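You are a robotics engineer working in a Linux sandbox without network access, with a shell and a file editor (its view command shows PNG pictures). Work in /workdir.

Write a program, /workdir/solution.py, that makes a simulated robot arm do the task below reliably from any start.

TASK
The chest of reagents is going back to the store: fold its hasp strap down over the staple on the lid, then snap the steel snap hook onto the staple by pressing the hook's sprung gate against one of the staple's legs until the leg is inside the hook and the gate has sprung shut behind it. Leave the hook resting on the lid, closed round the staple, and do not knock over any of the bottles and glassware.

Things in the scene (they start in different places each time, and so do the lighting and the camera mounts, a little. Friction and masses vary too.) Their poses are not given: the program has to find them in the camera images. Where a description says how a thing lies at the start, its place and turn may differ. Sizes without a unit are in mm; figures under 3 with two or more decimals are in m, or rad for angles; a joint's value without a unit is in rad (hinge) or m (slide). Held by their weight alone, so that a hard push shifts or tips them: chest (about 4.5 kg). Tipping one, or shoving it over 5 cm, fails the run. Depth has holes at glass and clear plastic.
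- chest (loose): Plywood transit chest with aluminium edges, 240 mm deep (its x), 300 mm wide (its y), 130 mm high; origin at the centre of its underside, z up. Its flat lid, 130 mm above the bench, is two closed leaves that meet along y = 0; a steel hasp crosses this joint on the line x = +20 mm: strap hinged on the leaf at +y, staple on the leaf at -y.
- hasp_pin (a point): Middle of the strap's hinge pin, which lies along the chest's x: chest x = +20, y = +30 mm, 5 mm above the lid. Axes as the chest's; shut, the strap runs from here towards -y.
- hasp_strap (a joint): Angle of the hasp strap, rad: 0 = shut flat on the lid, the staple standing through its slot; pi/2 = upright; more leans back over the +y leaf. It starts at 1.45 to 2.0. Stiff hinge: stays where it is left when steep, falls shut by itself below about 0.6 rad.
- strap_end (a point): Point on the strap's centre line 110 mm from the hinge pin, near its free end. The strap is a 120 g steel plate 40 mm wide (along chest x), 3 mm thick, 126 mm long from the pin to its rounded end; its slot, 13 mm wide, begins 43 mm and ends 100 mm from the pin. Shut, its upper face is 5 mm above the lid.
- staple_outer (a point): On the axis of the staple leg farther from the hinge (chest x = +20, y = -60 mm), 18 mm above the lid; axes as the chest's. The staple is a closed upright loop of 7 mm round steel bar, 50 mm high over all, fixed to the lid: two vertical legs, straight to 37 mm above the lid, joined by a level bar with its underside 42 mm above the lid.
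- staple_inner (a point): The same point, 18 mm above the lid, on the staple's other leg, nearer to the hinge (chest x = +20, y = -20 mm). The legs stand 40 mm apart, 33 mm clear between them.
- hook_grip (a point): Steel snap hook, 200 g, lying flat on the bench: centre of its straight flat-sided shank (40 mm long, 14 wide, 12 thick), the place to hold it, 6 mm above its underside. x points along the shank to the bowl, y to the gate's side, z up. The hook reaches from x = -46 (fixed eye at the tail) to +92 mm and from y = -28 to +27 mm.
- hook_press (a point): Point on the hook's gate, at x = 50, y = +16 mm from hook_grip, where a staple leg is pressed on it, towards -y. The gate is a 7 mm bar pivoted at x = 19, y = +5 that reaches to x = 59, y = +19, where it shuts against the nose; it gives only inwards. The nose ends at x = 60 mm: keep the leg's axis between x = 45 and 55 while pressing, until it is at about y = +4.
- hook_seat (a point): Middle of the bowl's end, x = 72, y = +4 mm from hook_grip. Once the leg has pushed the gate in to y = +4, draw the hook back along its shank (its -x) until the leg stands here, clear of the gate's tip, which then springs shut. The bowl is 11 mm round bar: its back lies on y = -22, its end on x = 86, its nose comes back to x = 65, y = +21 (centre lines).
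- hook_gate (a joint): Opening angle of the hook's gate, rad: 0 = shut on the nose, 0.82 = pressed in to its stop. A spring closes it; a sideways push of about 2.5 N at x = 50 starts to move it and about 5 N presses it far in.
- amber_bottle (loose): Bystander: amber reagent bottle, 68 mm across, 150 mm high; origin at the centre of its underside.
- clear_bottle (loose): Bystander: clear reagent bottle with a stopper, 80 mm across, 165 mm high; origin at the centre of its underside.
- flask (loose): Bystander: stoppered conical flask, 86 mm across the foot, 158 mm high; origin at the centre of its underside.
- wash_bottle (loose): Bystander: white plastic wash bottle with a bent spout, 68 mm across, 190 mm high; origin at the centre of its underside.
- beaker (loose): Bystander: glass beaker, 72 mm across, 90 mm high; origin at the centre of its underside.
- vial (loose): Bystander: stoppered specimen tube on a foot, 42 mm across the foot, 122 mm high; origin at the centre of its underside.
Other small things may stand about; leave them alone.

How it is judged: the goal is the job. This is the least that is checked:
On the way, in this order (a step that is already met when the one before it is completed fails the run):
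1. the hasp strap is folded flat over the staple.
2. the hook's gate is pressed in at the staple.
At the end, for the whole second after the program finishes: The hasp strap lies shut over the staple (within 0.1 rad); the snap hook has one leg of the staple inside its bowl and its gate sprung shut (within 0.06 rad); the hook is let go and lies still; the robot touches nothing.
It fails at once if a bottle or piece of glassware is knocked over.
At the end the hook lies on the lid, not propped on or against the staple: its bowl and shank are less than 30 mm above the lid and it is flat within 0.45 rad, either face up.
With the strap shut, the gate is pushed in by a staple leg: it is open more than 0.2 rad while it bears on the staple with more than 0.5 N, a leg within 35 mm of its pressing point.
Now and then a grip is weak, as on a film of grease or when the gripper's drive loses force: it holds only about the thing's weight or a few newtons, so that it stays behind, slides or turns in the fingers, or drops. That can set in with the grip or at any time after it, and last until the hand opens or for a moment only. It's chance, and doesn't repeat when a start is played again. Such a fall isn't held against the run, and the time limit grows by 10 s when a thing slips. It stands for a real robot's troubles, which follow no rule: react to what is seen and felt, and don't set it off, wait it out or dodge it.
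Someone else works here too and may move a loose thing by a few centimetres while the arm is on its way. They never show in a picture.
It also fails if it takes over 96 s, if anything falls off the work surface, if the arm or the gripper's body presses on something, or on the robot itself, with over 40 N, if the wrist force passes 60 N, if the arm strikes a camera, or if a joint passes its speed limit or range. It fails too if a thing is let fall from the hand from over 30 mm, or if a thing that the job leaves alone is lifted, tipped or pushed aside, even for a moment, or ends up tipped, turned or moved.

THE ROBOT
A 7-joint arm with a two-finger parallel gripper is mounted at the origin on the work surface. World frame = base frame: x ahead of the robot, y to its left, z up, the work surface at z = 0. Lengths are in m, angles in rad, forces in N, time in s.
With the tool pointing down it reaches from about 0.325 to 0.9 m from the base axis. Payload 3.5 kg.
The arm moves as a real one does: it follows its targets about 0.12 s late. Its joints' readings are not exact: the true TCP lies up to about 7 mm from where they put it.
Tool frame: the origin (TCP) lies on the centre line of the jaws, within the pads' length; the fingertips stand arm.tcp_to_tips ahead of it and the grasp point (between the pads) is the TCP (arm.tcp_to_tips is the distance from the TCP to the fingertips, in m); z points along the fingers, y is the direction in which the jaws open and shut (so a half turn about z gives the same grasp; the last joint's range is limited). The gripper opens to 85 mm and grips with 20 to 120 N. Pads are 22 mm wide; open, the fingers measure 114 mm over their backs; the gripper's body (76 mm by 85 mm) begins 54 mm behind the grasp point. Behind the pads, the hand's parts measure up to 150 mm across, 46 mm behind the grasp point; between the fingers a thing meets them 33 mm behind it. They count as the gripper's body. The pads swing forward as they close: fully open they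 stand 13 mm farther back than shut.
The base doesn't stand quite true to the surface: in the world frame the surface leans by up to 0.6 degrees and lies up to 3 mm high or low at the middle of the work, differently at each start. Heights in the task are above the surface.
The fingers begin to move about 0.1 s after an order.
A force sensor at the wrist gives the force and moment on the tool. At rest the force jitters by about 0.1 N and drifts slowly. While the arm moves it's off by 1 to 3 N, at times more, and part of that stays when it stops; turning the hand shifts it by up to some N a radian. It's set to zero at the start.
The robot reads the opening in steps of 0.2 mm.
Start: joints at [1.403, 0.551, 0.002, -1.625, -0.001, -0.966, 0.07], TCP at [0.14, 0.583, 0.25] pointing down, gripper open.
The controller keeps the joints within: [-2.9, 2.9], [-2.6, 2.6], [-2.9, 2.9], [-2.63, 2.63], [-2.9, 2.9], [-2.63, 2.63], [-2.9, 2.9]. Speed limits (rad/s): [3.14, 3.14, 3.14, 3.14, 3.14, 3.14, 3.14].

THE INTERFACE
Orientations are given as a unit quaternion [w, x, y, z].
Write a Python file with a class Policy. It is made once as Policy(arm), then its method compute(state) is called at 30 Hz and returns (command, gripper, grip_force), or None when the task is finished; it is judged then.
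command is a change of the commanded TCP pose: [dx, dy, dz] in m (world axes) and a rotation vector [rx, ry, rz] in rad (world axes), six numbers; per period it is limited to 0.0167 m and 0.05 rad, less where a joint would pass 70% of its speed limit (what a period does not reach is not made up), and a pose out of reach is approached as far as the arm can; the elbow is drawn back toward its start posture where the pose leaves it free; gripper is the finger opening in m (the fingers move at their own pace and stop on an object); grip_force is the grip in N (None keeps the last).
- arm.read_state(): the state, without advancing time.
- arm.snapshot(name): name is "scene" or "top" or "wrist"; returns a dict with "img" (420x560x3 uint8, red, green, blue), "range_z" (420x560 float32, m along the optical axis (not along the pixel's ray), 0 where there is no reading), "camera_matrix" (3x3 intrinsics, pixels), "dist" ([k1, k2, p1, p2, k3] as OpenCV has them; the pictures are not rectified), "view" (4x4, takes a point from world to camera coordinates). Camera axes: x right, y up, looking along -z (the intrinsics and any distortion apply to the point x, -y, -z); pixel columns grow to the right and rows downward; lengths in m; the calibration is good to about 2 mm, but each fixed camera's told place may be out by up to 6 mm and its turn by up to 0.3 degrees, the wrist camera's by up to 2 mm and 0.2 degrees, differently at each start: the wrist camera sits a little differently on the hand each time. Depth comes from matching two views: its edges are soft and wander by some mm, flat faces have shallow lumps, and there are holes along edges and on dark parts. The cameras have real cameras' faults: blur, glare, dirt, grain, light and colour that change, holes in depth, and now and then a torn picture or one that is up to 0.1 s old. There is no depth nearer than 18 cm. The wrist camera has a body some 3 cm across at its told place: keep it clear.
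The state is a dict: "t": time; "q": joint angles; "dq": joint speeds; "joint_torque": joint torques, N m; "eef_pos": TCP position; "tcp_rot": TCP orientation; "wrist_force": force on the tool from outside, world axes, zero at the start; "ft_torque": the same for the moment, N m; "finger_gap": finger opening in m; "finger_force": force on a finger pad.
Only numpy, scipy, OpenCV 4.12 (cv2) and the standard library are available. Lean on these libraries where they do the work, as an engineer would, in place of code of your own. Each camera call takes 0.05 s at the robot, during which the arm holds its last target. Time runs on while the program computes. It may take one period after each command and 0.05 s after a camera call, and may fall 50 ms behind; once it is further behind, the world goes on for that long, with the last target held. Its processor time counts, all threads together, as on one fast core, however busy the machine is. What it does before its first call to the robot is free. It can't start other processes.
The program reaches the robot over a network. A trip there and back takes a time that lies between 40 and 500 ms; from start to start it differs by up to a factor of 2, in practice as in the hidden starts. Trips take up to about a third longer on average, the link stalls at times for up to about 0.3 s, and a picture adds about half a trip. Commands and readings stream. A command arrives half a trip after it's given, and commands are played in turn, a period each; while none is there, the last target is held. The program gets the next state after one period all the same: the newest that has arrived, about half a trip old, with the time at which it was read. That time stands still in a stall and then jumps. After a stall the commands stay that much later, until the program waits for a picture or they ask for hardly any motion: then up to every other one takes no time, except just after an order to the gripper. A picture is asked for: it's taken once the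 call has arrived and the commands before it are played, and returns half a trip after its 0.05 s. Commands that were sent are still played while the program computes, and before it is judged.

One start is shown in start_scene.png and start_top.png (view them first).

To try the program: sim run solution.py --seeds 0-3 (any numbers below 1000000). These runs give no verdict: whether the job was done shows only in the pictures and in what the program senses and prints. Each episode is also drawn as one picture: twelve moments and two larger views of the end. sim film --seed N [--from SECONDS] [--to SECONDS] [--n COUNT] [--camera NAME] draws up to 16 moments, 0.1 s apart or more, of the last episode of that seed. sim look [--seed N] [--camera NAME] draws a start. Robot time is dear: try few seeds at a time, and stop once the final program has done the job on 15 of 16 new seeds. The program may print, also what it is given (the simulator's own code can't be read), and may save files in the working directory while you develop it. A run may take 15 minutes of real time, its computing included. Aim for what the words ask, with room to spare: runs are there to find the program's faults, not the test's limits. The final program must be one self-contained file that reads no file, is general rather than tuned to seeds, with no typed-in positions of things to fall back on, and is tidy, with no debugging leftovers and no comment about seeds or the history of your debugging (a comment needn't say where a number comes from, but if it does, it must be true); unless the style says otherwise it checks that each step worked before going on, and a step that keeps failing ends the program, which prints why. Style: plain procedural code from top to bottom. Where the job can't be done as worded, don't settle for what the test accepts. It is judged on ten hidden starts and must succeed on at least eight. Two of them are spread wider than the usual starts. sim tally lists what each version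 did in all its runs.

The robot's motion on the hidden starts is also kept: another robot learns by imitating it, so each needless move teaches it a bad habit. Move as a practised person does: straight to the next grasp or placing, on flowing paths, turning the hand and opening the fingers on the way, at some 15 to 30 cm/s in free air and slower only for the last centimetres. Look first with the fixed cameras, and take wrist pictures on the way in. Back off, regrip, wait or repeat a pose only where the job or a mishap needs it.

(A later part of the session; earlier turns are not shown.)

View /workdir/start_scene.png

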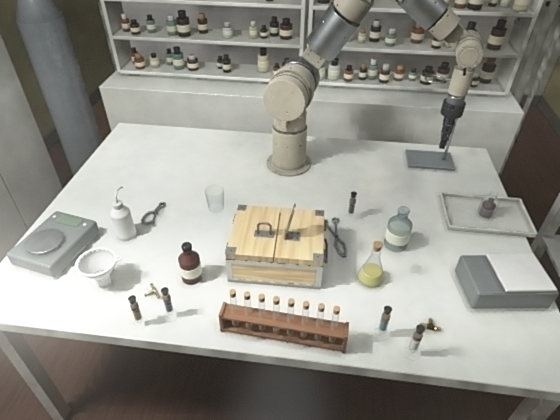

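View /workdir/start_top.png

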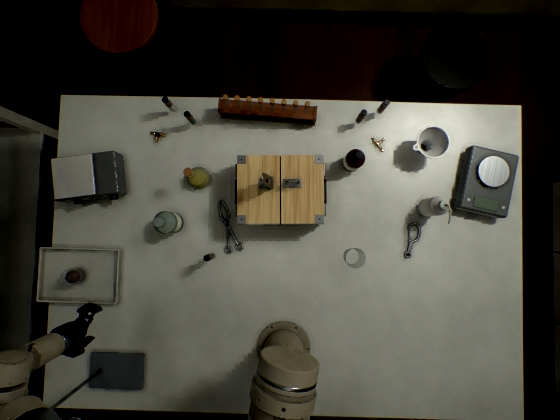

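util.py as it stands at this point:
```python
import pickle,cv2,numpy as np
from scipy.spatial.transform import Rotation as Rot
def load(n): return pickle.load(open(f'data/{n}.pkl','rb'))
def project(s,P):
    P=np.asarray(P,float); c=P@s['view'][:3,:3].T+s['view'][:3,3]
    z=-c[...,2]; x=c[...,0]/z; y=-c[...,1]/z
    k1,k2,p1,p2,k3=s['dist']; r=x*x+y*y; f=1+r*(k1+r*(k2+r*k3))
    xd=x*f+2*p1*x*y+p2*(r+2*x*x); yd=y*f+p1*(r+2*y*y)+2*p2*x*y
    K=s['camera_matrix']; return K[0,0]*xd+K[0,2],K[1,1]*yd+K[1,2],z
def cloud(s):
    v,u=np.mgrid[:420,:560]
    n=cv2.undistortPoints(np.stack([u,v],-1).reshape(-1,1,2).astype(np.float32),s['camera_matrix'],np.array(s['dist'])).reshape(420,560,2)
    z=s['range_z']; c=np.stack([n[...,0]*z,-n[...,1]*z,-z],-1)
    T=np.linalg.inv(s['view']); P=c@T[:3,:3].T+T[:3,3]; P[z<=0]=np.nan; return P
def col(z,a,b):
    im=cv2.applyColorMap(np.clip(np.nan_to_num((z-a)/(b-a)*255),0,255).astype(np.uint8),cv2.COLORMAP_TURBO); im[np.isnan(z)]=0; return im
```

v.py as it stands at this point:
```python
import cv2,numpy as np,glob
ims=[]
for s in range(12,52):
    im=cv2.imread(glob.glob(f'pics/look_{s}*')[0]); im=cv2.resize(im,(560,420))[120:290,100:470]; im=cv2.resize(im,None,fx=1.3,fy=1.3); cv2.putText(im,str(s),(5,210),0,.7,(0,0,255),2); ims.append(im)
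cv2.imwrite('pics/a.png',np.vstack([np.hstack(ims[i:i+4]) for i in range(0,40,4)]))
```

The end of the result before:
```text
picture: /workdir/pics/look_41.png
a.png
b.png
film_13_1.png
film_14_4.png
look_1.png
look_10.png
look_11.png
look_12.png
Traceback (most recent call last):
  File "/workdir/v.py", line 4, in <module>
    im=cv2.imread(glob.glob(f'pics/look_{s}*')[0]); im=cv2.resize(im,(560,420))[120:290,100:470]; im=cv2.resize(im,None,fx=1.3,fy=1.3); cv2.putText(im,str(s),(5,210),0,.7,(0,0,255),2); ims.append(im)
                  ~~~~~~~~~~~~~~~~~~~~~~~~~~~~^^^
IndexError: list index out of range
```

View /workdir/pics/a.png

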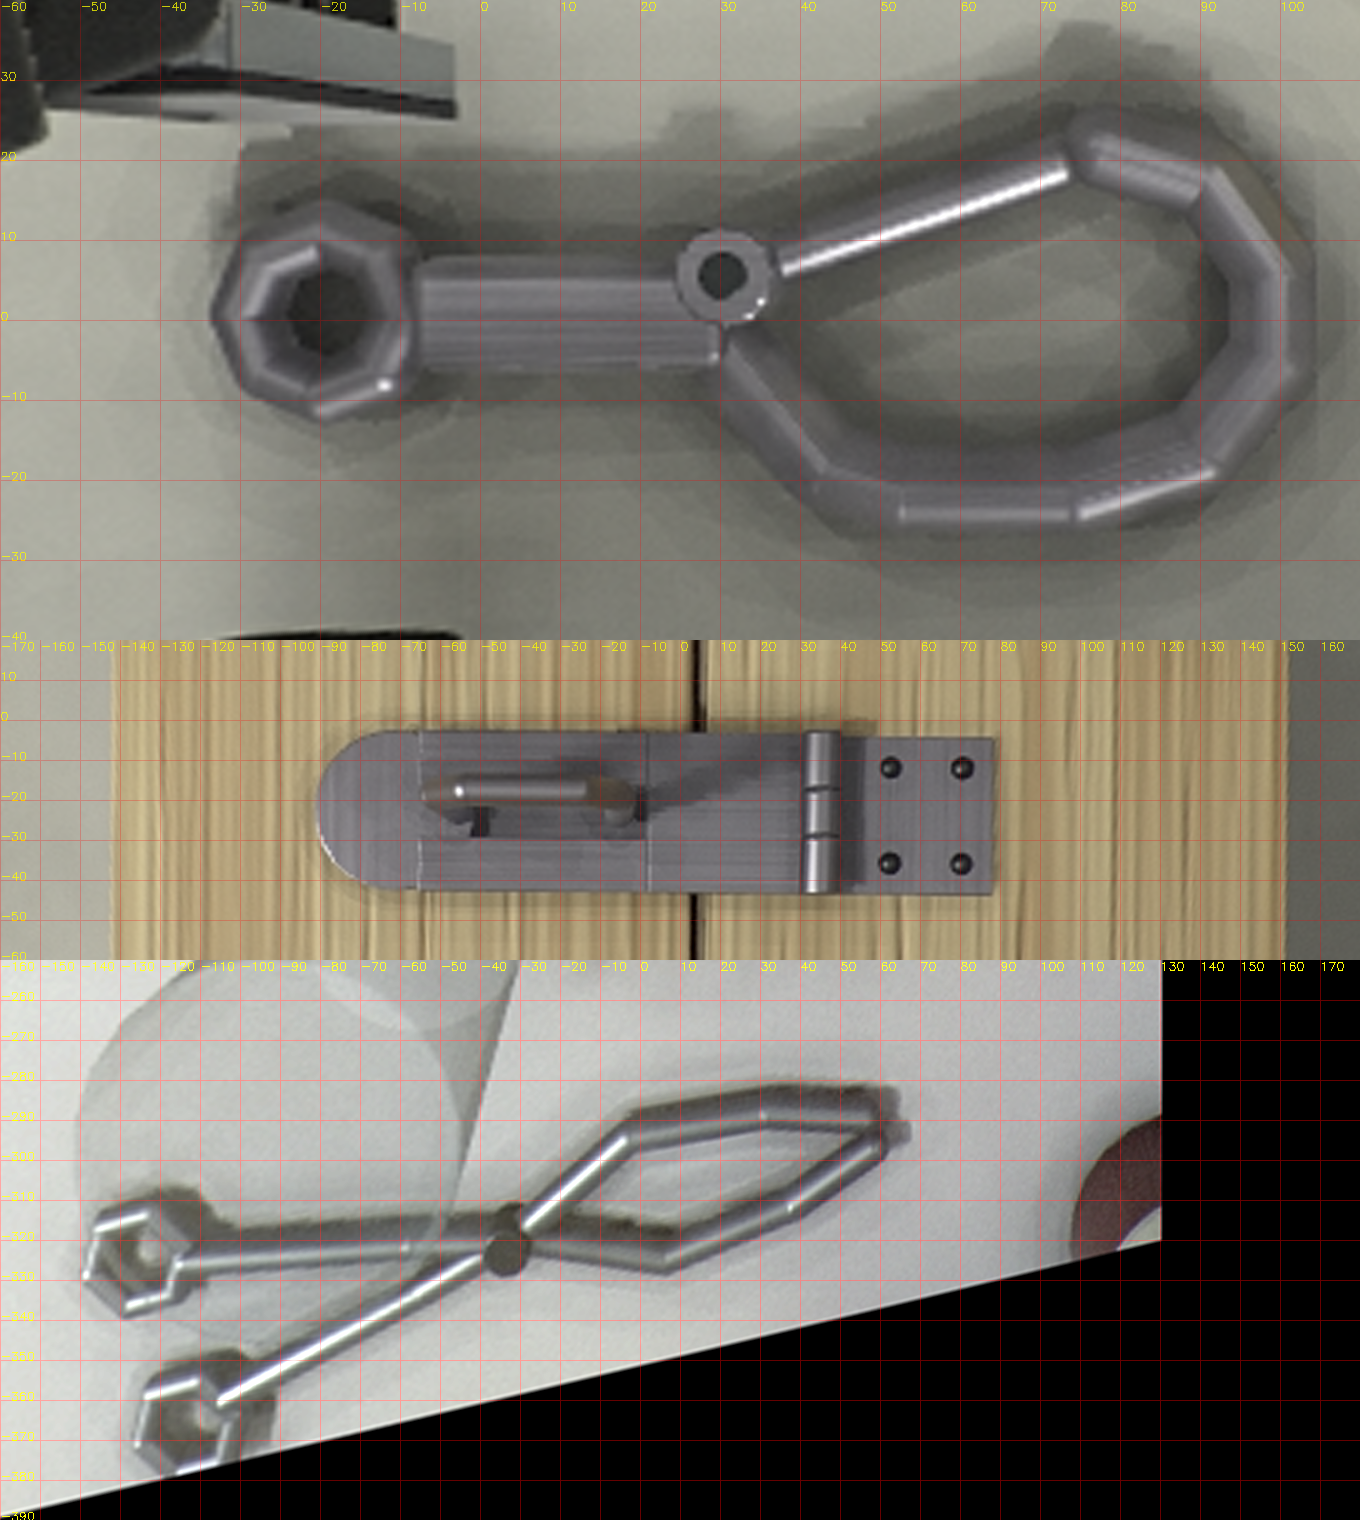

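```bash
cd /workdir; sed -i "s/glob.glob(f'pics\/look_{s}\*')\[0\]/f'pics\/look_{s-10}.png'/" v.py; python3 v.py
```

View /workdir/pics/a.png

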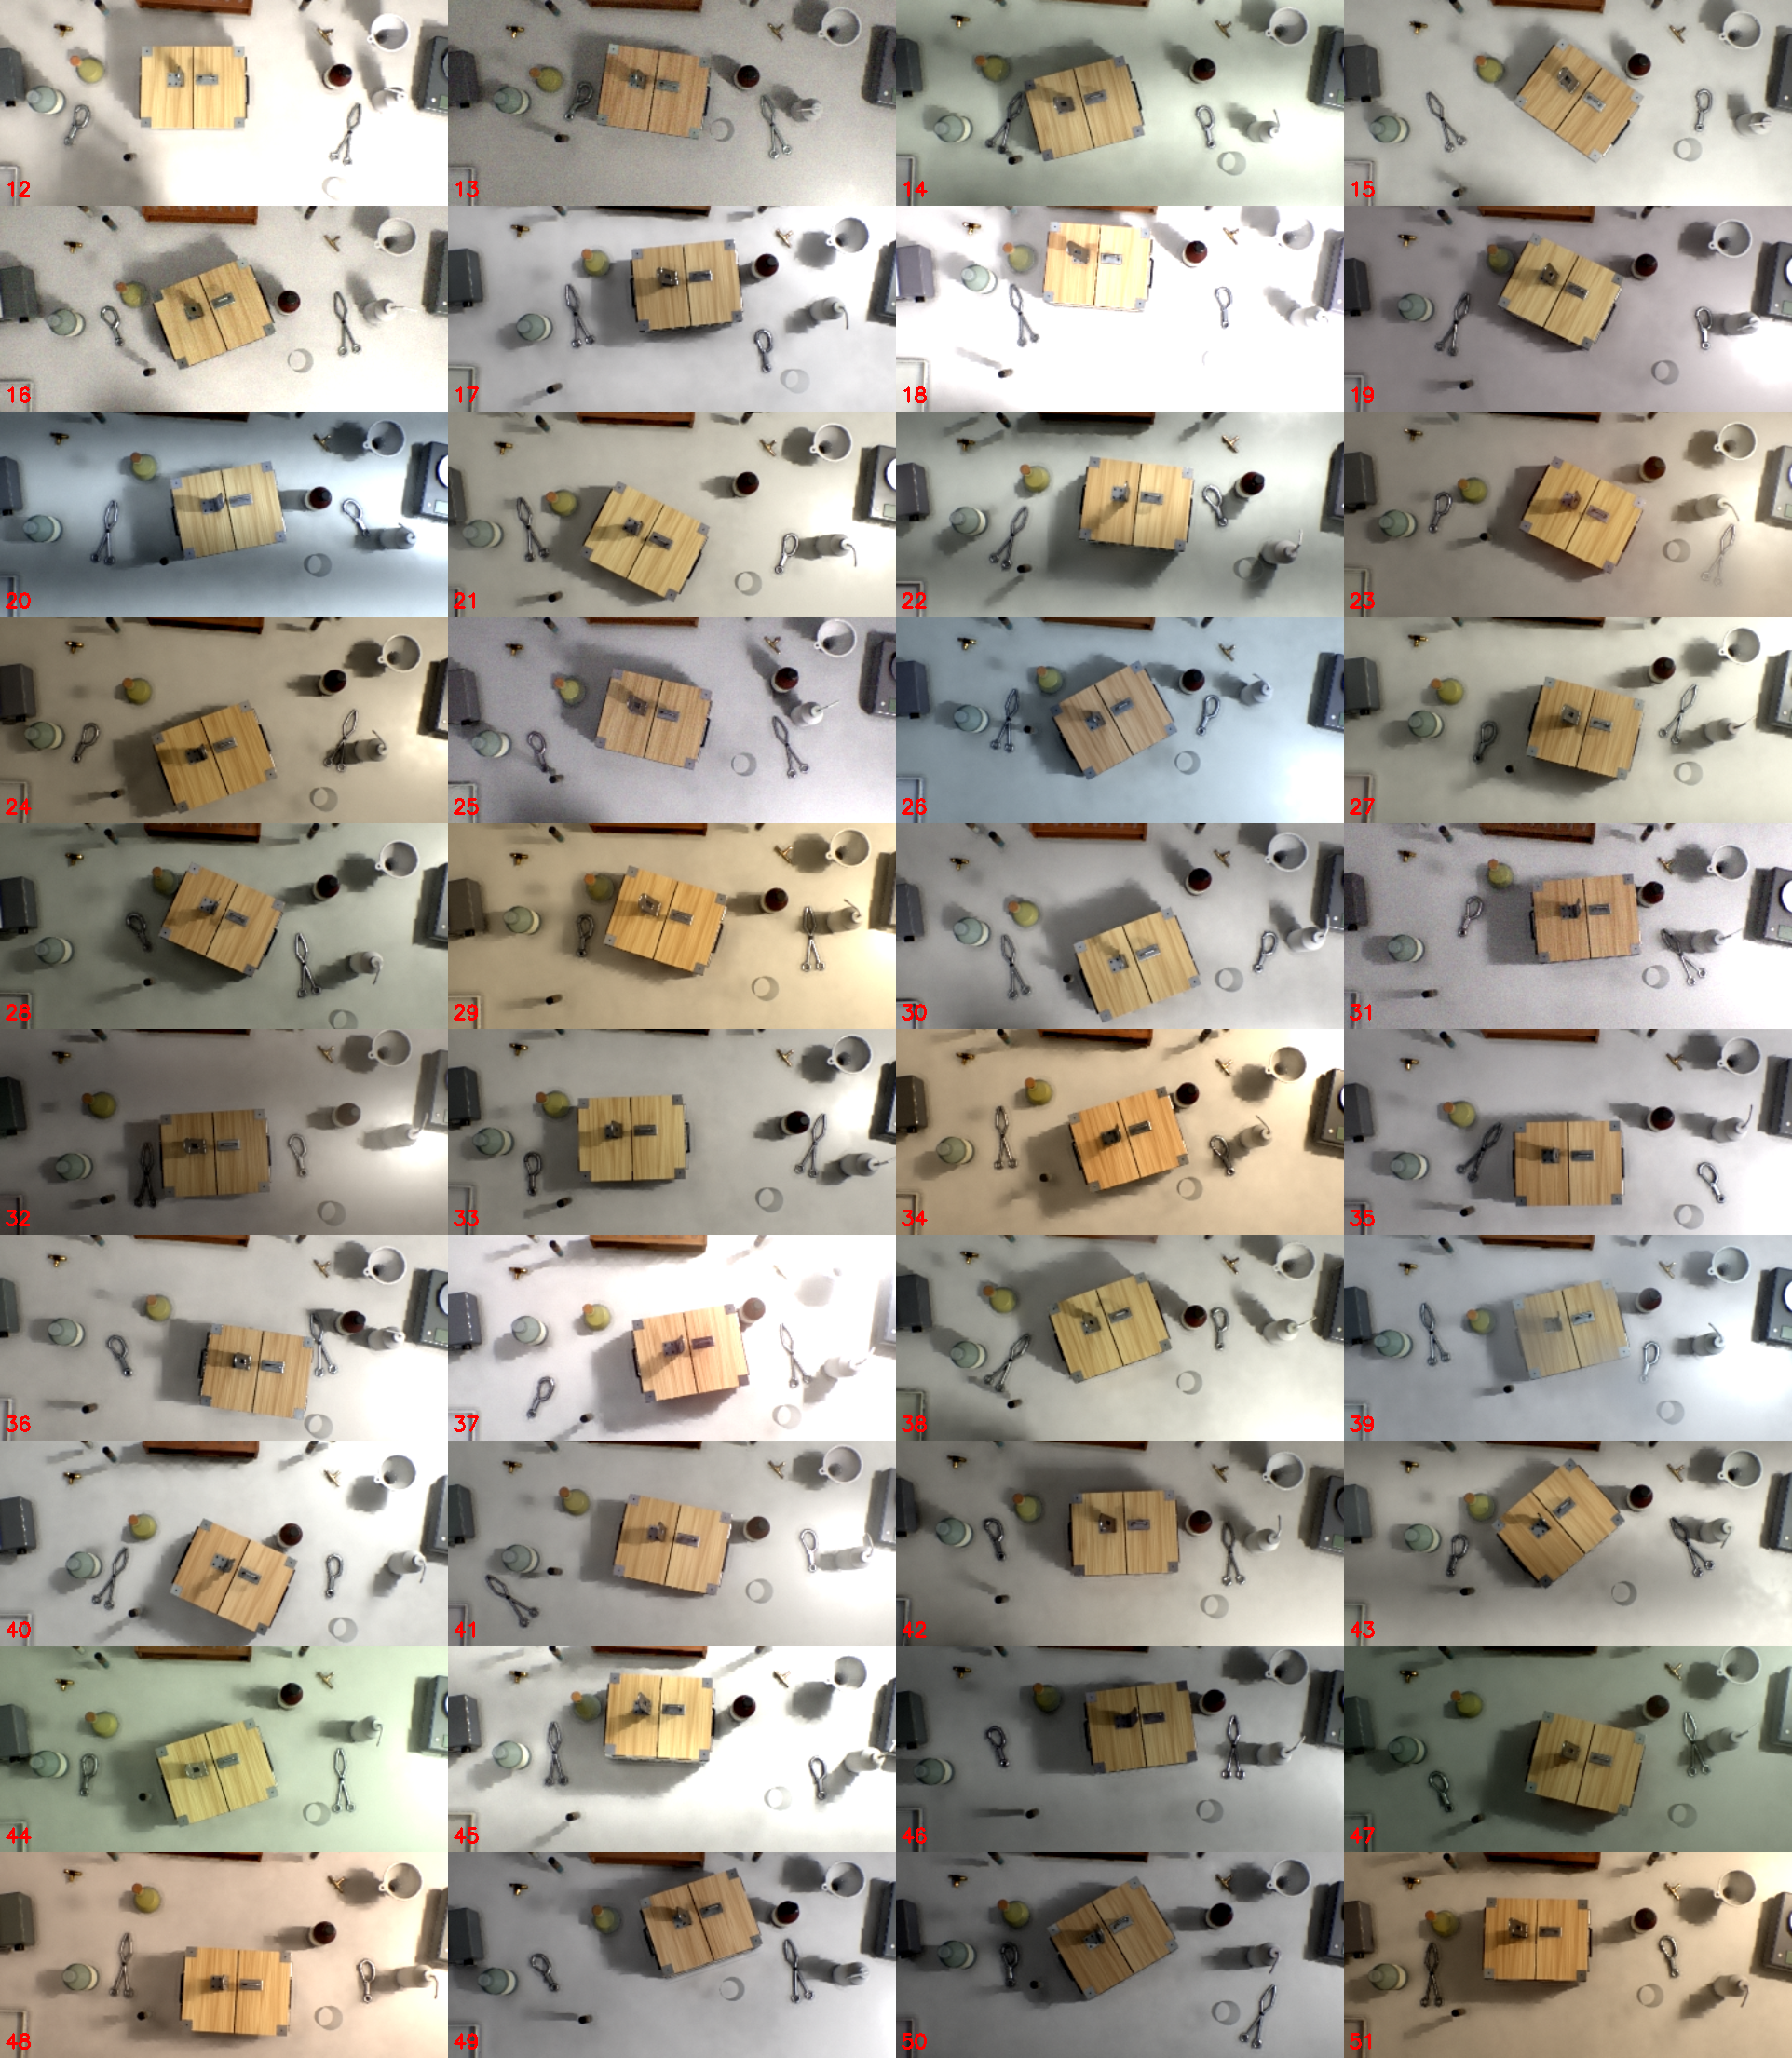

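```bash
cd /workdir; cat > solution.py <<'E'
"""Fold the chest's hasp strap over its staple and snap the hook onto the staple.

Poses are arrays [x, y, z, yaw] in the world frame, with the hand pointing down.
The chest's pose is that of the middle of its lid; the hook's is that of the
underside of its shank. A hook's `face` is +1 as it is described, -1 turned over.
Steps that move the arm are generators that yield one command per period;
`do_job`, at the bottom, runs them in order.
"""
from types import SimpleNamespace

import cv2
import numpy as np
from scipy.ndimage import map_coordinates
from scipy.optimize import minimize
from scipy.spatial.transform import Rotation

cv2.setNumThreads(1)

# Chest, in its own frame (m).
LID_HEIGHT = 0.130
LID_HALF = np.array([0.120, 0.150])
HASP_X = 0.020
PIN_Y, PIN_Z = 0.030, 0.005
STAPLE_Y, LEG_OFFSET = -0.040, 0.020
STRAP_TOP = 0.005

# The way of a staple leg into the hook, in the hook's frame (m).
LEG_OUTSIDE = (0.050, 0.040)
LEG_PRESSED = (0.050, 0.003)
LEG_SEATED = (0.0735, 0.003)
GRIP_X = -0.003  # keeps the pads clear of both the gate's pivot and the eye

# Outlines seen from above, as (centre line, bar width) in mm.
RING = [(10 * np.cos(a), 10 * np.sin(a)) for a in np.linspace(0, 2 * np.pi, 9)]
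BOWL = [(19, -3), (31, -17), (41, -22), (63, -22), (78, -17), (86, -6), (86, 5), (78, 16), (65, 21)]
GATE = [(59, 19), (19, 5)]
HOOK = [([(-15, 0), (15, 0)], 14), ([(19, 5), (19, 5)], 12), (BOWL, 11), (GATE, 7),
        (np.add(RING, (-32, 0)), 7)]
TONGS = [([(-57, s * 19), (23, 0), (59, -s * 17), (93, -s * 12), (121, -s * 2)], 7) for s in (1, -1)]
TONGS += [(np.add(RING, (-67, s * 21)), 7) for s in (1, -1)]
OUTLINE_MIDDLE = np.array([0.023, 0.0])

# Hand and motion (m, s, N).
PERIOD = 1 / 30
FAST, MEDIUM, SLOW = 0.27, 0.13, 0.035
TURN_RADIUS = 0.22  # a turn of 1 rad takes as long as this much travel
BLEND_TIME = 0.5
TRAVEL_Z = 0.245  # the fingertips pass over the tallest bottle
LOOK_HEIGHT = 0.125  # of the TCP over a surface, so that the wrist camera has depth
OPEN_GAP = 0.032
GRIP_FORCE, LIGHT_FORCE = 80.0, 20.0
TIP_CLEARANCE = 0.003
BUMP_FORCE = 15.0
ATTEMPTS = 5


class JobFailed(Exception):
    """A step kept failing; the message says which."""


# ---------------------------------------------------------------- geometry

def turn(yaw):
    return np.array([[np.cos(yaw), -np.sin(yaw)], [np.sin(yaw), np.cos(yaw)]])


def wrap(angle):
    return (angle + np.pi) % (2 * np.pi) - np.pi


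def at(frame, x=0.0, y=0.0, z=0.0, yaw=0.0):
    """World pose of a pose given in `frame`."""
    return frame + np.r_[turn(frame[3]) @ (x, y), z, yaw]


def within(frame, points):
    """World points in the coordinates of `frame`."""
    d = points[..., :3] - frame[:3]
    return np.concatenate([d[..., :2] @ turn(frame[3]), d[..., 2:]], axis=-1)


def over_lid(chest, pose, margin=0.0):
    return np.all(np.abs(within(chest, pose)[..., :2]) < LID_HALF + margin, axis=-1)


def maximise(score, start, steps):
    """Local maximum of `score` near `start`, as (argument, value)."""
    n = len(start)
    best = minimize(lambda u: -score(start + u * steps), np.zeros(n), method="Nelder-Mead",
                    options={"initial_simplex": np.vstack([np.zeros(n), np.eye(n)]),
                             "xatol": 0.02, "fatol": np.inf, "maxfev": 200})
    return start + best.x * steps, -best.fun


# ----------------------------------------------------------------- cameras

def take_picture(arm, name):
    """A snapshot, with the camera's place and each pixel's world point (NaN in holes)."""
    view = dict(arm.snapshot(name))
    depth = np.where(view["range_z"] > 0, view["range_z"], np.nan)
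    rays, _ = cv2.initInverseRectificationMap(view["camera_matrix"], np.asarray(view["dist"]), None,
                                              np.eye(3), depth.shape[::-1], cv2.CV_32FC2)
    to_world = np.linalg.inv(view["view"])
    local = np.dstack([rays[..., 0] * depth, -rays[..., 1] * depth, -depth])
    view["eye"] = to_world[:3, 3]
    view["points"] = cv2.transform(local, to_world[:3])
    return view


def project(view, points):
    """Pixel columns and rows of world points."""
    c = points @ view["view"][:3, :3].T + view["view"][:3, 3]
    x, y = -c[..., 0] / c[..., 2], c[..., 1] / c[..., 2]
    k1, k2, p1, p2, k3 = view["dist"]
    rr = x * x + y * y
    radial = 1 + rr * (k1 + rr * (k2 + rr * k3))
    (fx, _, cx), (_, fy, cy), _ = view["camera_matrix"]
    cols = fx * (x * radial + 2 * p1 * x * y + p2 * (rr + 2 * x * x)) + cx
    rows = fy * (y * radial + 2 * p2 * x * y + p1 * (rr + 2 * y * y)) + cy
    return cols.astype(np.float32), rows.astype(np.float32)


def disc(size):
    return cv2.getStructuringElement(cv2.MORPH_ELLIPSE, (size, size))


def draw(outline, yaw, face, cell, size):
    """Soft square mask of an outline; columns run along x and rows along y."""
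    fine = 0.0005
    side = round(size * cell / fine)
    canvas = np.zeros((side, side), np.uint8)
    for line, width in outline:
        xy = (np.multiply(line, (0.001, 0.001 * face)) - OUTLINE_MIDDLE) @ turn(yaw).T
        pixels = np.round((xy / fine + (side - 1) / 2) * 16).astype(np.int32)
        cv2.polylines(canvas, [pixels], False, 255, round(0.001 * width / fine) - 1, cv2.LINE_8, 4)
    mask = cv2.resize(canvas, (size, size), interpolation=cv2.INTER_AREA)
    return cv2.GaussianBlur(mask.astype(np.float32) / 255, (0, 0), 0.8)


FAR_CELL, NEAR_CELL = 0.003, 0.002
YAWS = np.radians(np.arange(-180, 180, 8))
LIES = [(yaw, face) for face in (1, -1) for yaw in YAWS]
FAR_HOOKS = [draw(HOOK, yaw, face, FAR_CELL, 57) for yaw, face in LIES]
FAR_TONGS = [draw(TONGS, yaw, 1, FAR_CELL, 77) for yaw in YAWS]
NEAR_HOOKS = [draw(HOOK, yaw, face, NEAR_CELL, 77) for yaw, face in LIES]
HOOK_MASK = draw(HOOK, 0.0, 1, NEAR_CELL, 77)[20:57]
HOOK_GRID = np.dstack(np.meshgrid(np.arange(-38, 39), np.arange(-18, 19))) * NEAR_CELL + OUTLINE_MIDDLE


def match(image, templates):
    """Per cell, the best correlation with a template centred there, and which template it is."""
    pad = len(templates[0]) // 2
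    image = np.pad(image, pad, constant_values=np.median(image))
    scores = np.array([cv2.matchTemplate(image, t, cv2.TM_CCOEFF_NORMED) for t in templates])
    return scores.max(axis=0).clip(0), scores.argmax(axis=0)


def correlation(a, b):
    a, b = a - a.mean(), b - b.mean()
    return (a * b).sum() / np.sqrt((a * a).sum() * (b * b).sum() + 1e-12)


# ------------------------------------------------- looking: fixed cameras

def take_fixed_picture(arm, name):
    """A fixed camera's picture, its depth rescaled so that the bench lies at z = 0."""
    view = take_picture(arm, name)
    points, eye = view["points"], view["eye"]
    near = points[::4, ::4].reshape(-1, 3)
    near = near[(np.abs(near[:, 2]) < 0.04) & (np.hypot(near[:, 0], near[:, 1]) < 0.85)]
    terms = np.c_[near[:, :2], np.ones(len(near))]
    flat = np.ones(len(near), bool)
    for _ in range(3):
        plane = np.linalg.lstsq(terms[flat], near[flat, 2], rcond=None)[0]
        flat = np.abs(terms @ plane - near[:, 2]) < 0.008
    scale = eye[2] / (eye[2] - points[..., :2] @ plane[:2] - plane[2])
    view["points"] = eye + (points - eye) * scale[..., None]
    return view


def spot_chest(view):
    """Rough pose of the chest: the largest patch at lid height, if it has the lid's size."""
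    level = (np.abs(view["points"][..., 2] - LID_HEIGHT) < 0.02).astype(np.uint8)
    solid = cv2.morphologyEx(cv2.morphologyEx(level, cv2.MORPH_CLOSE, disc(3)), cv2.MORPH_OPEN, disc(21))
    count, labels, stats, _ = cv2.connectedComponentsWithStats(solid)
    if count < 2:
        return None
    lid = view["points"][(labels == 1 + stats[1:, cv2.CC_STAT_AREA].argmax()) & (level > 0)]
    (x, y), sides, angle = cv2.minAreaRect(lid[:, :2].astype(np.float32))
    if np.abs(np.sort(sides) - 2 * LID_HALF).max() > 0.04:
        return None
    yaw = np.radians(angle + 90 * (sides[0] > sides[1]))
    return np.array([x, y, LID_HEIGHT, wrap(2 * yaw) / 2])


def dark_lines(view, grid):
    """Map of thin dark things that lie on the surface given by `grid`."""
    cols, rows = project(view, grid)
    grey = cv2.remap(view["img"].mean(axis=2, dtype=np.float32), cols, rows, cv2.INTER_LINEAR)
    grey = np.log(cv2.GaussianBlur(grey, (0, 0), 0.7) + 10)
    lines = np.sqrt(cv2.morphologyEx(grey, cv2.MORPH_BLACKHAT, disc(9)).clip(0, 0.6) + 0.02)
    heights = cv2.medianBlur(np.nan_to_num(view["points"][..., 2]).astype(np.float32), 3)
    hidden = np.abs(cv2.remap(heights, cols, rows, cv2.INTER_LINEAR) - grid[..., 2]) > 0.025
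    lines[cv2.dilate(hidden.astype(np.uint8), disc(5)) > 0] = np.median(lines)
    lines[::2] += 0.03  # a faint pattern keeps blank areas from correlating with anything
    return lines


def spot_hook(views, chest):
    """Likely hook poses, the best first. Places that look more like the tongs are passed over."""
    grid = np.dstack(np.meshgrid(np.arange(0.18, 0.88, FAR_CELL), np.arange(-0.7, 0.7, FAR_CELL), [0.006]))
    grid[over_lid(chest, grid), 2] += LID_HEIGHT
    maps = [dark_lines(view, grid) for view in views]
    scores, lies = zip(*[match(lines, FAR_HOOKS) for lines in maps])
    slack = disc(7)  # the cameras disagree by up to 2 cm
    hooks = sum(cv2.dilate(score, slack) ** 3 for score in scores)
    tongs = sum(cv2.dilate(match(lines, FAR_TONGS)[0], slack) ** 3 for lines in maps)
    _, tongs_score, _, tongs_cell = cv2.minMaxLoc(tongs)
    on_tongs = cv2.circle(np.zeros(hooks.shape, np.uint8), tongs_cell, 25, 1, -1) > 0
    if tongs_score > 0.8 * hooks[on_tongs].max():
        hooks[on_tongs] *= 0.3
    guesses = []
    for _ in range(3):
        cell = cv2.minMaxLoc(hooks)[3]
        nearby = np.array(scores) * cv2.circle(np.zeros_like(hooks), cell, 6, 1, -1)
        camera, row, col = np.unravel_index(nearby.argmax(), nearby.shape)
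        yaw, _ = LIES[lies[camera][row, col]]
        guesses.append(at(np.r_[grid[row, col], yaw], *-OUTLINE_MIDDLE, -0.006))
        cv2.circle(hooks, cell, 25, 0, -1)
    return guesses


def survey(arm):
    """Rough chest pose and likely hook poses from the two fixed cameras."""
    for _ in range(3):
        views = [take_fixed_picture(arm, name) for name in ("top", "scene")]
        for view in views:
            chest = spot_chest(view)
            if chest is not None:
                return chest, spot_hook(views, chest)
    raise JobFailed("the fixed cameras do not show the chest")


# -------------------------------------------------- looking: wrist camera

def measure_chest(view, rough):
    """Chest pose from the lid's edges, shifted onto the staple's top bar; None if that is not seen."""
    points = view["points"][np.isfinite(view["points"][..., 2])]
    sparse, eye = points[::7], view["eye"]
    lid = sparse[over_lid(rough, sparse) & (np.abs(sparse[:, 2] - rough[2]) < 0.02)]
    if len(lid) < 500:
        return None
    z = np.median(lid[:, 2])
    sparse = sparse[sparse[:, 2] < z + 0.008]
    xy = eye[:2] + (sparse - eye)[:, :2] * ((z - eye[2]) / (sparse[:, 2:] - eye[2]))
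    votes = np.where(sparse[:, 2] > z - 0.010, 1.0, -1.0)

    def overlap(p):
        inset = LID_HALF - np.abs((xy - p[:2]) @ turn(p[2]))
        return votes @ np.minimum(inset[:, 0], inset[:, 1]).clip(-0.004, 0.004)

    (x, y, yaw), _ = maximise(overlap, rough[[0, 1, 3]], np.array([0.015, 0.015, 0.08]))
    chest = np.array([x, y, z, yaw])
    local = within(at(chest, HASP_X, STAPLE_Y), points)
    local = local[np.all(np.abs(local[:, :2]) < (0.06, 0.035), axis=1)]
    bar = local[(np.abs(local[:, 0]) < 0.012) & (np.abs(local[:, 2] - 0.047) < 0.009)]
    beside = local[(np.abs(local[:, 0]) > 0.025) & (np.abs(local[:, 2]) < 0.004)]
    if len(bar) < 60 or len(beside) < 60:
        return None
    ends = np.percentile(bar[:, 1], (2, 98))
    shift_y = ends.mean() if 0.036 < np.ptp(ends) < 0.050 else 0.0
    return at(chest, np.median(bar[:, 0]), shift_y, np.median(beside[:, 2]))


def strap_is_shut(view, chest):
    """Whether the strap shows flat on the lid, beside the staple."""
    x, y, z = within(chest, view["points"][::2, ::2].reshape(-1, 3)).T
    heights = z[(np.abs(np.abs(x - HASP_X) - 0.013) < 0.004) & (y > -0.085) & (y < 0.015)]
    return len(heights) > 50 and np.mean(np.abs(heights - STRAP_TOP) < 0.0025) > 0.5


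def height_map(view, corner, size):
    """Mean height per square cell, from `corner` on; NaN where nothing is seen."""
    points = view["points"][np.isfinite(view["points"][..., 2])]
    cols, rows = np.round((points[:, :2] - corner) / NEAR_CELL).astype(int).T
    keep = (cols >= 0) & (cols < size) & (rows >= 0) & (rows < size)
    index = rows[keep] * size + cols[keep]
    counts = np.bincount(index, minlength=size * size)
    sums = np.bincount(index, points[keep, 2], size * size)
    return (sums / np.where(counts > 0, counts, np.nan)).reshape(size, size).astype(np.float32)


def measure_hook(view, near, radius):
    """Pose and face of a hook that lies within `radius` of `near`, from its relief; or None."""
    half = round((radius + 0.08) / NEAR_CELL)
    corner = at(near, *OUTLINE_MIDDLE)[:2] - half * NEAR_CELL
    heights = height_map(view, corner, 2 * half + 1)
    holes = np.isnan(heights)
    heights[holes] = 1.0
    heights[holes] = cv2.erode(heights, disc(3))[holes]
    relief = cv2.morphologyEx(heights, cv2.MORPH_TOPHAT, disc(15))
    known = cv2.dilate(((relief > 0.022) | (heights == 1.0)).astype(np.uint8), disc(3)) == 0
    relief = cv2.GaussianBlur((relief / 0.009).clip(0, 1) * known, (0, 0), 0.6)
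    relief[::2] += 0.05
    scores, lies = match(relief, NEAR_HOOKS)
    cell = cv2.minMaxLoc(scores)[3]
    yaw, face = LIES[lies[cell[::-1]]]

    def sample(image, p, order):
        cells = ((HOOK_GRID * (1, face)) @ turn(p[2]).T + p[:2] - corner) / NEAR_CELL
        return map_coordinates(image, [cells[..., 1], cells[..., 0]], order=order)

    start = np.r_[corner + np.multiply(cell, NEAR_CELL) - turn(yaw) @ OUTLINE_MIDDLE, yaw]
    seen = sample(known, start, 0)
    shank = seen & np.all(np.abs(HOOK_GRID - (GRIP_X, 0)) < (0.011, 0.003), axis=-1)
    if seen[HOOK_MASK > 0.5].mean() < 0.6 or not shank.any():
        return None
    p, score = maximise(lambda p: correlation(sample(relief, p, 1)[seen], HOOK_MASK[seen]),
                        start, np.array([0.002, 0.002, 0.05]))
    if score < 0.72:
        return None
    underside = np.median(sample(heights, p, 0)[shank]) - 0.012
    return SimpleNamespace(pose=np.r_[p[:2], underside, p[2]], face=face)


def measure_held_hook(view, expected, face):
    """Pose of the held hook and the angle by which it droops; None if it is not about level.

    The hook is too near for depth, so it shows as a hole against the lid.
    """
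    ahead = HOOK_GRID[..., 0] > 0.024
    x, y = (HOOK_GRID[ahead] * (1, face)).T
    holes = (view["range_z"] == 0).astype(np.float32)

    def likeness(p):
        pose = at(expected, p[0], p[1], 0.006, p[2])
        xy = np.c_[x * np.cos(p[3]), y] @ turn(pose[3]).T
        cols, rows = project(view, pose[:3] + np.c_[xy, -x * np.sin(p[3])])
        return correlation(map_coordinates(outline, [rows, cols], order=1), HOOK_MASK[ahead])

    p = np.zeros(4)
    for blur in (10, 3):
        outline = cv2.GaussianBlur(holes, (0, 0), blur)
        p, score = maximise(likeness, p, np.array([0.004, 0.003, 0.04, 0.1]))
    return (at(expected, p[0], p[1], 0.0, p[2]), p[3]) if score > 0.7 else None


def hook_is_on_staple(view, hook, chest):
    """Whether the hook lies on the lid with a staple leg inside it and its gate shut."""
    inside = np.float32(BOWL + GATE)
    legs = [within(hook.pose, at(chest, HASP_X, STAPLE_Y + s * LEG_OFFSET)) for s in (1, -1)]
    depth = max(cv2.pointPolygonTest(inside, (1000 * x, 1000 * y * hook.face), True) for x, y, _ in legs)
    return depth > 3 and abs(hook.pose[2] - chest[2]) < 0.012


# ------------------------------------------------------------------ moving

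def pointing_down(yaw):
    return Rotation.from_euler("xz", [np.pi, yaw])


def adopt_measured_pose(robot):
    """Count further commands from the pose at which the resting arm says it is."""
    robot.state = robot.arm.read_state()
    robot.rotation = Rotation.from_quat(robot.state["tcp_rot"], scalar_first=True)
    x, y, _ = robot.rotation.apply([1, 0, 0])
    robot.pose = np.r_[robot.state["eef_pos"], robot.pose[3] + wrap(np.arctan2(y, x) - robot.pose[3])]


def command(robot, pose):
    rotation = pointing_down(pose[3])
    change = np.r_[pose[:3] - robot.pose[:3], (rotation * robot.rotation.inv()).as_rotvec()]
    robot.pose, robot.rotation = pose, rotation
    return change, robot.gap, robot.force


def wait(robot, seconds):
    for _ in range(round(seconds / PERIOD)):
        yield command(robot, robot.pose)


def glide(robot, legs, stop=lambda: False):
    """Move through (pose, speed) legs with blended corners. False if `stop()` cut it short."""
    poses = np.array([robot.pose] + [pose for pose, _ in legs])
    lengths = np.linalg.norm(np.diff(poses, axis=0) * (1, 1, 1, TURN_RADIUS), axis=1)
    times = np.r_[0, np.cumsum(lengths / [speed for _, speed in legs] + 1e-6)]
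    window = np.hanning(round(BLEND_TIME / PERIOD) + 1)[1:-1]
    ticks = np.arange(2 - len(window), np.ceil(times[-1] / PERIOD) + len(window)) * PERIOD
    path = [np.convolve(np.interp(ticks, times, axis), window / window.sum(), "valid") for axis in poses.T]
    for pose in np.transpose(path):
        if stop():
            return False
        yield command(robot, pose)
    return True


def route(start, goal):
    """Legs from `start` to `goal`: direct if that is about vertical, else over the bottles."""
    if np.linalg.norm((goal - start) * (1, 1, 0, 0.08)) < 0.03:
        return [(goal, FAST)]
    return [(np.r_[p[:2], max(p[2], TRAVEL_Z), p[3]], FAST) for p in (start, goal)] + [(goal, FAST)]


def glide_guarded(robot, legs):
    """Glide, but on a bump ease back to where it began and return False."""
    rest = robot.state["wrist_force"]
    trail = [robot.pose[:3]]

    def bumped():
        push = np.linalg.norm(robot.state["wrist_force"] - rest)
        if push < BUMP_FORCE / 2:
            trail.append(robot.state["eef_pos"])
        return push > BUMP_FORCE

    if (yield from glide(robot, legs, bumped)):
        return True
    for pose in np.linspace(robot.pose, np.r_[trail[-1], robot.pose[3]], 6)[1:]:
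        yield command(robot, pose)
    return False


def look(robot):
    """Let the arm come to rest and take a wrist picture."""
    yield from wait(robot, 0.2)
    view = take_picture(robot.arm, "wrist")
    adopt_measured_pose(robot)
    return view


def look_at_chest(robot, rough):
    for _ in range(3):
        view = yield from look(robot)
        chest = measure_chest(view, rough)
        if chest is not None:
            return view, chest
    raise JobFailed("the wrist camera does not show the lid and its staple")


def reachable(pose):
    """The pose with its yaw kept within the range of the last joint."""
    bearing = np.arctan2(pose[1], pose[0])
    return np.r_[pose[:3], bearing + np.clip(wrap(pose[3] - bearing), -2.75, 2.75)]


def holds_shank(robot):
    return 0.009 < robot.state["finger_gap"] < 0.020


# --------------------------------------------------------------- the steps

def fold_strap(robot, chest):
    """Sweep the strap over with the shut fingers until it falls shut. Returns the chest's pose."""
    tips = robot.arm.tcp_to_tips
    robot.gap = 0.0
    yield from glide(robot, [(at(chest, 0.0, 0.120, 0.140 + tips), FAST)])
    _, chest = yield from look_at_chest(robot, chest)

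    def pushing(angle, radius):
        return at(chest, HASP_X, PIN_Y + 0.007 - radius * np.cos(angle),
                  PIN_Z + 0.002 + radius * np.sin(angle) + tips)

    behind = at(chest, HASP_X, 0.100, 0.100 + tips)
    sweep = [(behind, FAST)] + [(pushing(a, 0.108), MEDIUM) for a in np.linspace(1.05, 0.5, 5)]
    press = [(pushing(0.4, 0.119), SLOW), (pushing(0.2, 0.119), SLOW), (pushing(0.55, 0.119), MEDIUM)]
    back = [(at(pushing(0.5, 0.108), z=0.09), FAST), (at(behind, z=0.05), FAST)]
    for legs in (sweep, back + sweep + press):
        yield from glide_guarded(robot, legs)
        for _ in range(2):
            view = yield from look(robot)
            if strap_is_shut(view, chest):
                return chest
    raise JobFailed("the strap does not lie shut")


def find_hook(robot, guesses):
    """Look at each guess from above until the hook is seen; None if it is not."""
    for guess in guesses:
        robot.gap = OPEN_GAP
        yield from glide_guarded(robot, route(robot.pose, reachable(at(guess, z=LOOK_HEIGHT))))
        for radius in (0.06, 0.2):
            robot.view = yield from look(robot)
            hook = measure_hook(robot.view, guess, radius)
            if hook:
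                return hook
    return None


def recover_hook(robot):
    """Clear the fixed cameras' view and search the whole bench for the hook."""
    aside = np.r_[robot.home[:2], TRAVEL_Z, robot.home[3]]
    yield from glide(robot, route(robot.pose, aside))
    hook = yield from find_hook(robot, survey(robot.arm)[1])
    if hook is None:
        raise JobFailed("the hook is nowhere to be seen")
    return hook


def grasp_hook(robot, hook):
    """Come down on the shank and shut the fingers. Returns whether they hold it."""
    grip = reachable(at(hook.pose, GRIP_X, 0.0, robot.arm.tcp_to_tips + TIP_CLEARANCE))
    legs = [(at(grip, z=0.05), FAST), (at(grip, z=0.014), MEDIUM), (grip, SLOW)]
    if not (yield from glide_guarded(robot, legs)):
        return False
    robot.gap, robot.force = 0.0, GRIP_FORCE
    for _ in range(30):
        yield command(robot, robot.pose)
        if holds_shank(robot) and robot.state["finger_force"] > GRIP_FORCE / 3:
            break
    return holds_shank(robot)


def let_go(robot):
    robot.gap = OPEN_GAP
    for _ in range(30):
        yield command(robot, robot.pose)
        if robot.state["finger_gap"] > 0.020:
            break


def hook_at_leg(chest, face, leg, height):
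    """Hook pose, `height` over the lid, at which the staple's leg stands at `leg` in the hook."""
    return at(chest, HASP_X - leg[0], STAPLE_Y - face * (LEG_OFFSET + leg[1]), height)


def lay_down(robot, place):
    """Lay a hook that hangs askew at `place`, drawing it backwards so that it tips level."""
    grip = at(place, GRIP_X, 0.0, robot.arm.tcp_to_tips + TIP_CLEARANCE + 0.004)
    arc = [at(grip, 0.06 * (1 - np.cos(a)), 0.0, 0.1 * np.sin(a)) for a in np.linspace(np.pi / 2, 0, 7)]
    yield from glide(robot, route(robot.pose, arc[0]), lambda: not holds_shank(robot))
    if holds_shank(robot):
        robot.force = LIGHT_FORCE
        yield from glide_guarded(robot, [(pose, 2 * SLOW) for pose in arc[1:]])
        yield from let_go(robot)


def snap_on(robot, chest, face, held, droop):
    """Press the gate against the leg, draw the leg into the bowl, set the hook down and let go."""
    hand = np.r_[within(held, robot.pose), robot.pose[3] - held[3]]

    def hand_for(leg, height):
        return at(hook_at_leg(chest, face, leg, height + 0.06 * np.sin(droop)), *hand)

    level = 0.016
    beside = [(hand_for(LEG_OUTSIDE, 0.06), FAST), (hand_for(LEG_OUTSIDE, level), MEDIUM)]
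    press = [(hand_for(LEG_PRESSED, level), SLOW), (hand_for(LEG_SEATED, level), SLOW)]
    rest = hand_for(LEG_SEATED, STRAP_TOP)
    if not (yield from glide_guarded(robot, beside + press + [(rest, SLOW)])):
        print("The hook caught on something.")
    yield from let_go(robot)


def carry_and_snap(robot, hook, chest):
    """Take the held hook to the staple and snap it on. Returns the chest's pose."""
    grip_height = robot.arm.tcp_to_tips + TIP_CLEARANCE
    hover = hook_at_leg(chest, hook.face, LEG_OUTSIDE, LOOK_HEIGHT)
    legs = [(at(robot.pose, z=0.015), MEDIUM)] + route(robot.pose, hover)
    if not (yield from glide(robot, legs, lambda: not holds_shank(robot))):
        print("The hook slipped out of the fingers.")
        return chest
    for _ in range(2):
        view, chest = yield from look_at_chest(robot, chest)
        held = measure_held_hook(view, at(robot.pose, -GRIP_X, 0.0, -grip_height), hook.face)
        if held and abs(held[1]) < 0.15:
            yield from snap_on(robot, chest, hook.face, *held)
            return chest
    print("The hook has turned in the fingers.")
    yield from lay_down(robot, at(chest, -0.06, 0.0, 0.0, -hook.face * np.pi / 2))
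    return chest


def do_job(robot):
    chest, guesses = survey(robot.arm)
    adopt_measured_pose(robot)
    robot.home = robot.pose
    chest = yield from fold_strap(robot, chest)
    hook = yield from find_hook(robot, guesses)
    for _ in range(ATTEMPTS):
        if hook is None:
            hook = yield from recover_hook(robot)
        if (yield from grasp_hook(robot, hook)):
            chest = yield from carry_and_snap(robot, hook, chest)
        else:
            print("The grasp missed the shank.")
            yield from let_go(robot)
        below = np.r_[robot.pose[:2], chest[2] if robot.pose[2] > chest[2] else 0.0, robot.pose[3]]
        hook = yield from find_hook(robot, [below])
        if hook and hook_is_on_staple(robot.view, hook, chest):
            print("Done: the strap is shut and the hook is closed round the staple.")
            return
    raise JobFailed(f"the hook is not on the staple after {ATTEMPTS} attempts")


class Policy:
    def __init__(self, arm):
        self.robot = SimpleNamespace(arm=arm, state=None, pose=np.zeros(4), rotation=None,
                                     gap=OPEN_GAP, force=LIGHT_FORCE)
        self.commands = do_job(self.robot)

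    def compute(self, state):
        self.robot.state = state
        try:
            return next(self.commands, None)
        except JobFailed as reason:
            print(f"Stopped: {reason}.")
            return None
E
cat > tail.py <<'E'

import pickle as _pk, time as _tm
_P=Policy; _D={'snaps':[],'log':[]}
np.set_printoptions(precision=4,suppress=True,linewidth=200)
_mx=maximise; _sc=[]
def maximise(*a):
    o=_mx(*a); _sc.append(o); return o
def _wrap(n):
    f=globals()[n]
    def g(*a,**k):
        _sc.clear(); t=_tm.process_time(); o=f(*a,**k)
        print('%.1f #%d'%(_D['log'][-1][0] if _D['log'] else 0,len(_D['snaps'])-1),n,o,'|',*( [_sc[-1][0],round(_sc[-1][1],2)] if _sc else []),'%dms'%(1000*(_tm.process_time()-t))); return o
    globals()[n]=g
for _n in 'spot_chest spot_hook measure_chest strap_is_shut measure_hook measure_held_hook hook_is_on_staple'.split(): _wrap(_n)
class _Arm:
    def __init__(s,a): s.a=a; s.tcp_to_tips=a.tcp_to_tips; s.read_state=a.read_state
    def snapshot(s,n):
        d=s.a.snapshot(n); _D['snaps'].append(dict(d,name=n,st=s.a.read_state())); return d
class Policy(_P):
    def __init__(s,arm): super().__init__(_Arm(arm))
    def compute(s,st):
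        try: o=super().compute(st)
        except Exception:
            import traceback; print(traceback.format_exc()); o=None
        _D['log'].append(np.r_[st['t'],s.robot.pose[:4],st['eef_pos'],st['wrist_force'],st['ft_torque'],st['finger_gap'],st['finger_force'],s.robot.gap,st['q']])
        if o is None: _pk.dump(_D,open('data/run.pkl','wb'))
        elif len(_D['log'])%45==0: _pk.dump(_D,open('data/run.pkl','wb'))
        return o
E
cat > go.sh <<'E'
cat solution.py tail.py $EXTRA > dbg.py
for s in "$@"; do sim run dbg.py --seeds $s | grep -v "^1 run\|printed:"; mv data/run.pkl data/run_$s.pkl; done
E
cat > off.py <<'E'
import sys,time; from util import load
from solution import *
np.set_printoptions(precision=3,suppress=True,linewidth=200)
class A:
    def __init__(s,d): s.d=d
    def snapshot(s,n): return s.d[n]
if __name__=='__main__':
  for s in range(12):
    t=time.process_time(); c,g=survey(A(load(f'start_{s}'))); print(s,c,*g,round(time.process_time()-t,2))
  np.set_printoptions(precision=4)
  for s in (1,4):
    d=load(f'ex_{s}'); a=A(d); c=np.r_[d['c'][:2],.13,d['c'][2]]; h=np.r_[d['h'][:2],0,d['h'][2]]
    for k in 'a0 a1 a2 a3'.split():
        t=time.process_time(); v=take_picture(a,k); t1=time.process_time(); m=measure_chest(v,c); print(k,m,measure_chest(v,c+[.03,-.03,0,.1]),strap_is_shut(v,m if m is not None else c),t1-t,time.process_time()-t1)
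    for k in 'a0 h0 h1 h2'.split():
        v=take_picture(a,k); t=time.process_time(); print(k,measure_hook(v,h,.06),time.process_time()-t)
E
OMP_NUM_THREADS=1 python3 off.py
```

```text
0 [ 0.572  0.049  0.13  -0.4  ] [ 0.224  0.652  0.    -0.209] [0.491 0.399 0.    0.349] [ 0.862 -0.2    0.    -1.745] 0.83
1 [ 0.529 -0.056  0.13  -0.128] [ 0.571  0.277  0.    -0.07 ] [ 0.363  0.7    0.    -2.304] [ 0.551 -0.352  0.    -3.002] 0.77
2 [ 0.565  0.003  0.13  -0.185] [ 0.496  0.439  0.    -0.489] [ 0.275  0.653  0.    -3.002] [ 0.644 -0.625  0.     2.583] 0.81
3 [ 0.501  0.015  0.13  -0.167] [ 0.47   0.433  0.    -0.349] [ 0.269  0.638  0.    -3.002] [ 0.569 -0.379  0.    -3.142] 0.82
4 [ 0.551  0.003  0.13  -0.382] [ 0.524  0.343  0.    -0.349] [ 0.221  0.649  0.    -0.209] [ 0.623 -0.646  0.     2.583] 0.8
5 [0.539 0.139 0.13  0.372] [ 0.412 -0.419  0.    -0.489] [ 0.269  0.644  0.    -3.002] [ 0.52  -0.469  0.     2.862] 0.81
6 [ 0.457 -0.002  0.13   0.32 ] [ 0.5   -0.275  0.    -0.209] [ 0.272  0.641  0.    -3.002] [ 0.651 -0.646  0.     2.723] 0.83
7 [ 0.448  0.013  0.13  -0.575] [0.559 0.264 0.    0.489] [ 0.221  0.655  0.    -0.209] [ 0.862 -0.207  0.    -1.885] 0.79
8 [ 0.588  0.104  0.13  -0.079] [ 0.593 -0.254  0.    -0.209] [ 0.224  0.643  0.    -0.209] [ 0.704 -0.657  0.     0.209] 0.82
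9 [ 0.611 -0.078  0.13  -0.172] [ 0.508 -0.318  0.     0.489] [ 0.275  0.647  0.    -3.002] [ 0.571 -0.474  0.    -2.164] 0.81
10 [ 0.63   0.009  0.13  -0.133] [0.494 0.39  0.    0.349] [ 0.224  0.649  0.    -0.209] [0.376 0.349 0.    1.885] 0.8
11 [0.513 0.097 0.13  0.043] [ 0.376 -0.425  0.    -0.489] [ 0.269  0.635  0.    -3.002] [ 0.576 -0.394  0.     1.187] 0.83
a0 [ 0.5322 -0.0541  0.1273 -0.1261] [ 0.5322 -0.0541  0.1273 -0.1275] False 0.03575140100000063 0.054085362999998665
a1 [ 0.5329 -0.0536  0.1273 -0.1339] [ 0.5329 -0.0536  0.1273 -0.1325] False 0.03450751899999993 0.057019286000000946
a2 None None True 0.03463333000000013 0.05265698100000016
a3 [ 0.5332 -0.0572  0.1286 -0.1426] [ 0.5332 -0.0572  0.1286 -0.1424] True 0.03450355000000016 0.05542237400000083
a0 namespace(pose=array([ 0.5727,  0.2746,  0.0006, -0.1019]), face=1) 0.05627330500000127
h0 namespace(pose=array([ 0.5704,  0.2744, -0.001 , -0.0995]), face=1) 0.055851824000001216
h1 namespace(pose=array([ 0.5699,  0.2732, -0.0013, -0.0977]), face=1) 0.05538000399999987
h2 namespace(pose=array([ 0.5702,  0.2727, -0.0016, -0.0985]), face=1) 0.054652063000000695
a0 [ 0.5563  0.0087  0.126  -0.3715] [ 0.5563  0.0087  0.126  -0.3721] False 0.035328130999999985 0.054863242999999784
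a1 [ 0.5565  0.0078  0.1264 -0.3795] [ 0.5565  0.0077  0.1264 -0.3795] False 0.03534812100000018 0.060986540000000034
a2 None None True 0.03579850100000037 0.05662073599999928
a3 [ 0.5571  0.0067  0.1275 -0.3848] [ 0.5571  0.0067  0.1275 -0.3848] True 0.0352358499999994 0.06379424400000033
a0 namespace(pose=array([ 0.5275,  0.3522, -0.0015, -0.3501]), face=1) 0.05632327500000045
h0 namespace(pose=array([ 0.5255,  0.3491, -0.0028, -0.3505]), face=1) 0.057722816000000066
h1 namespace(pose=array([ 0.5255,  0.348 , -0.0023, -0.3516]), face=1) 0.057188436000000564
h2 namespace(pose=array([ 0.5256,  0.3477, -0.0019, -0.3561]), face=1) 0.05721370600000064
```

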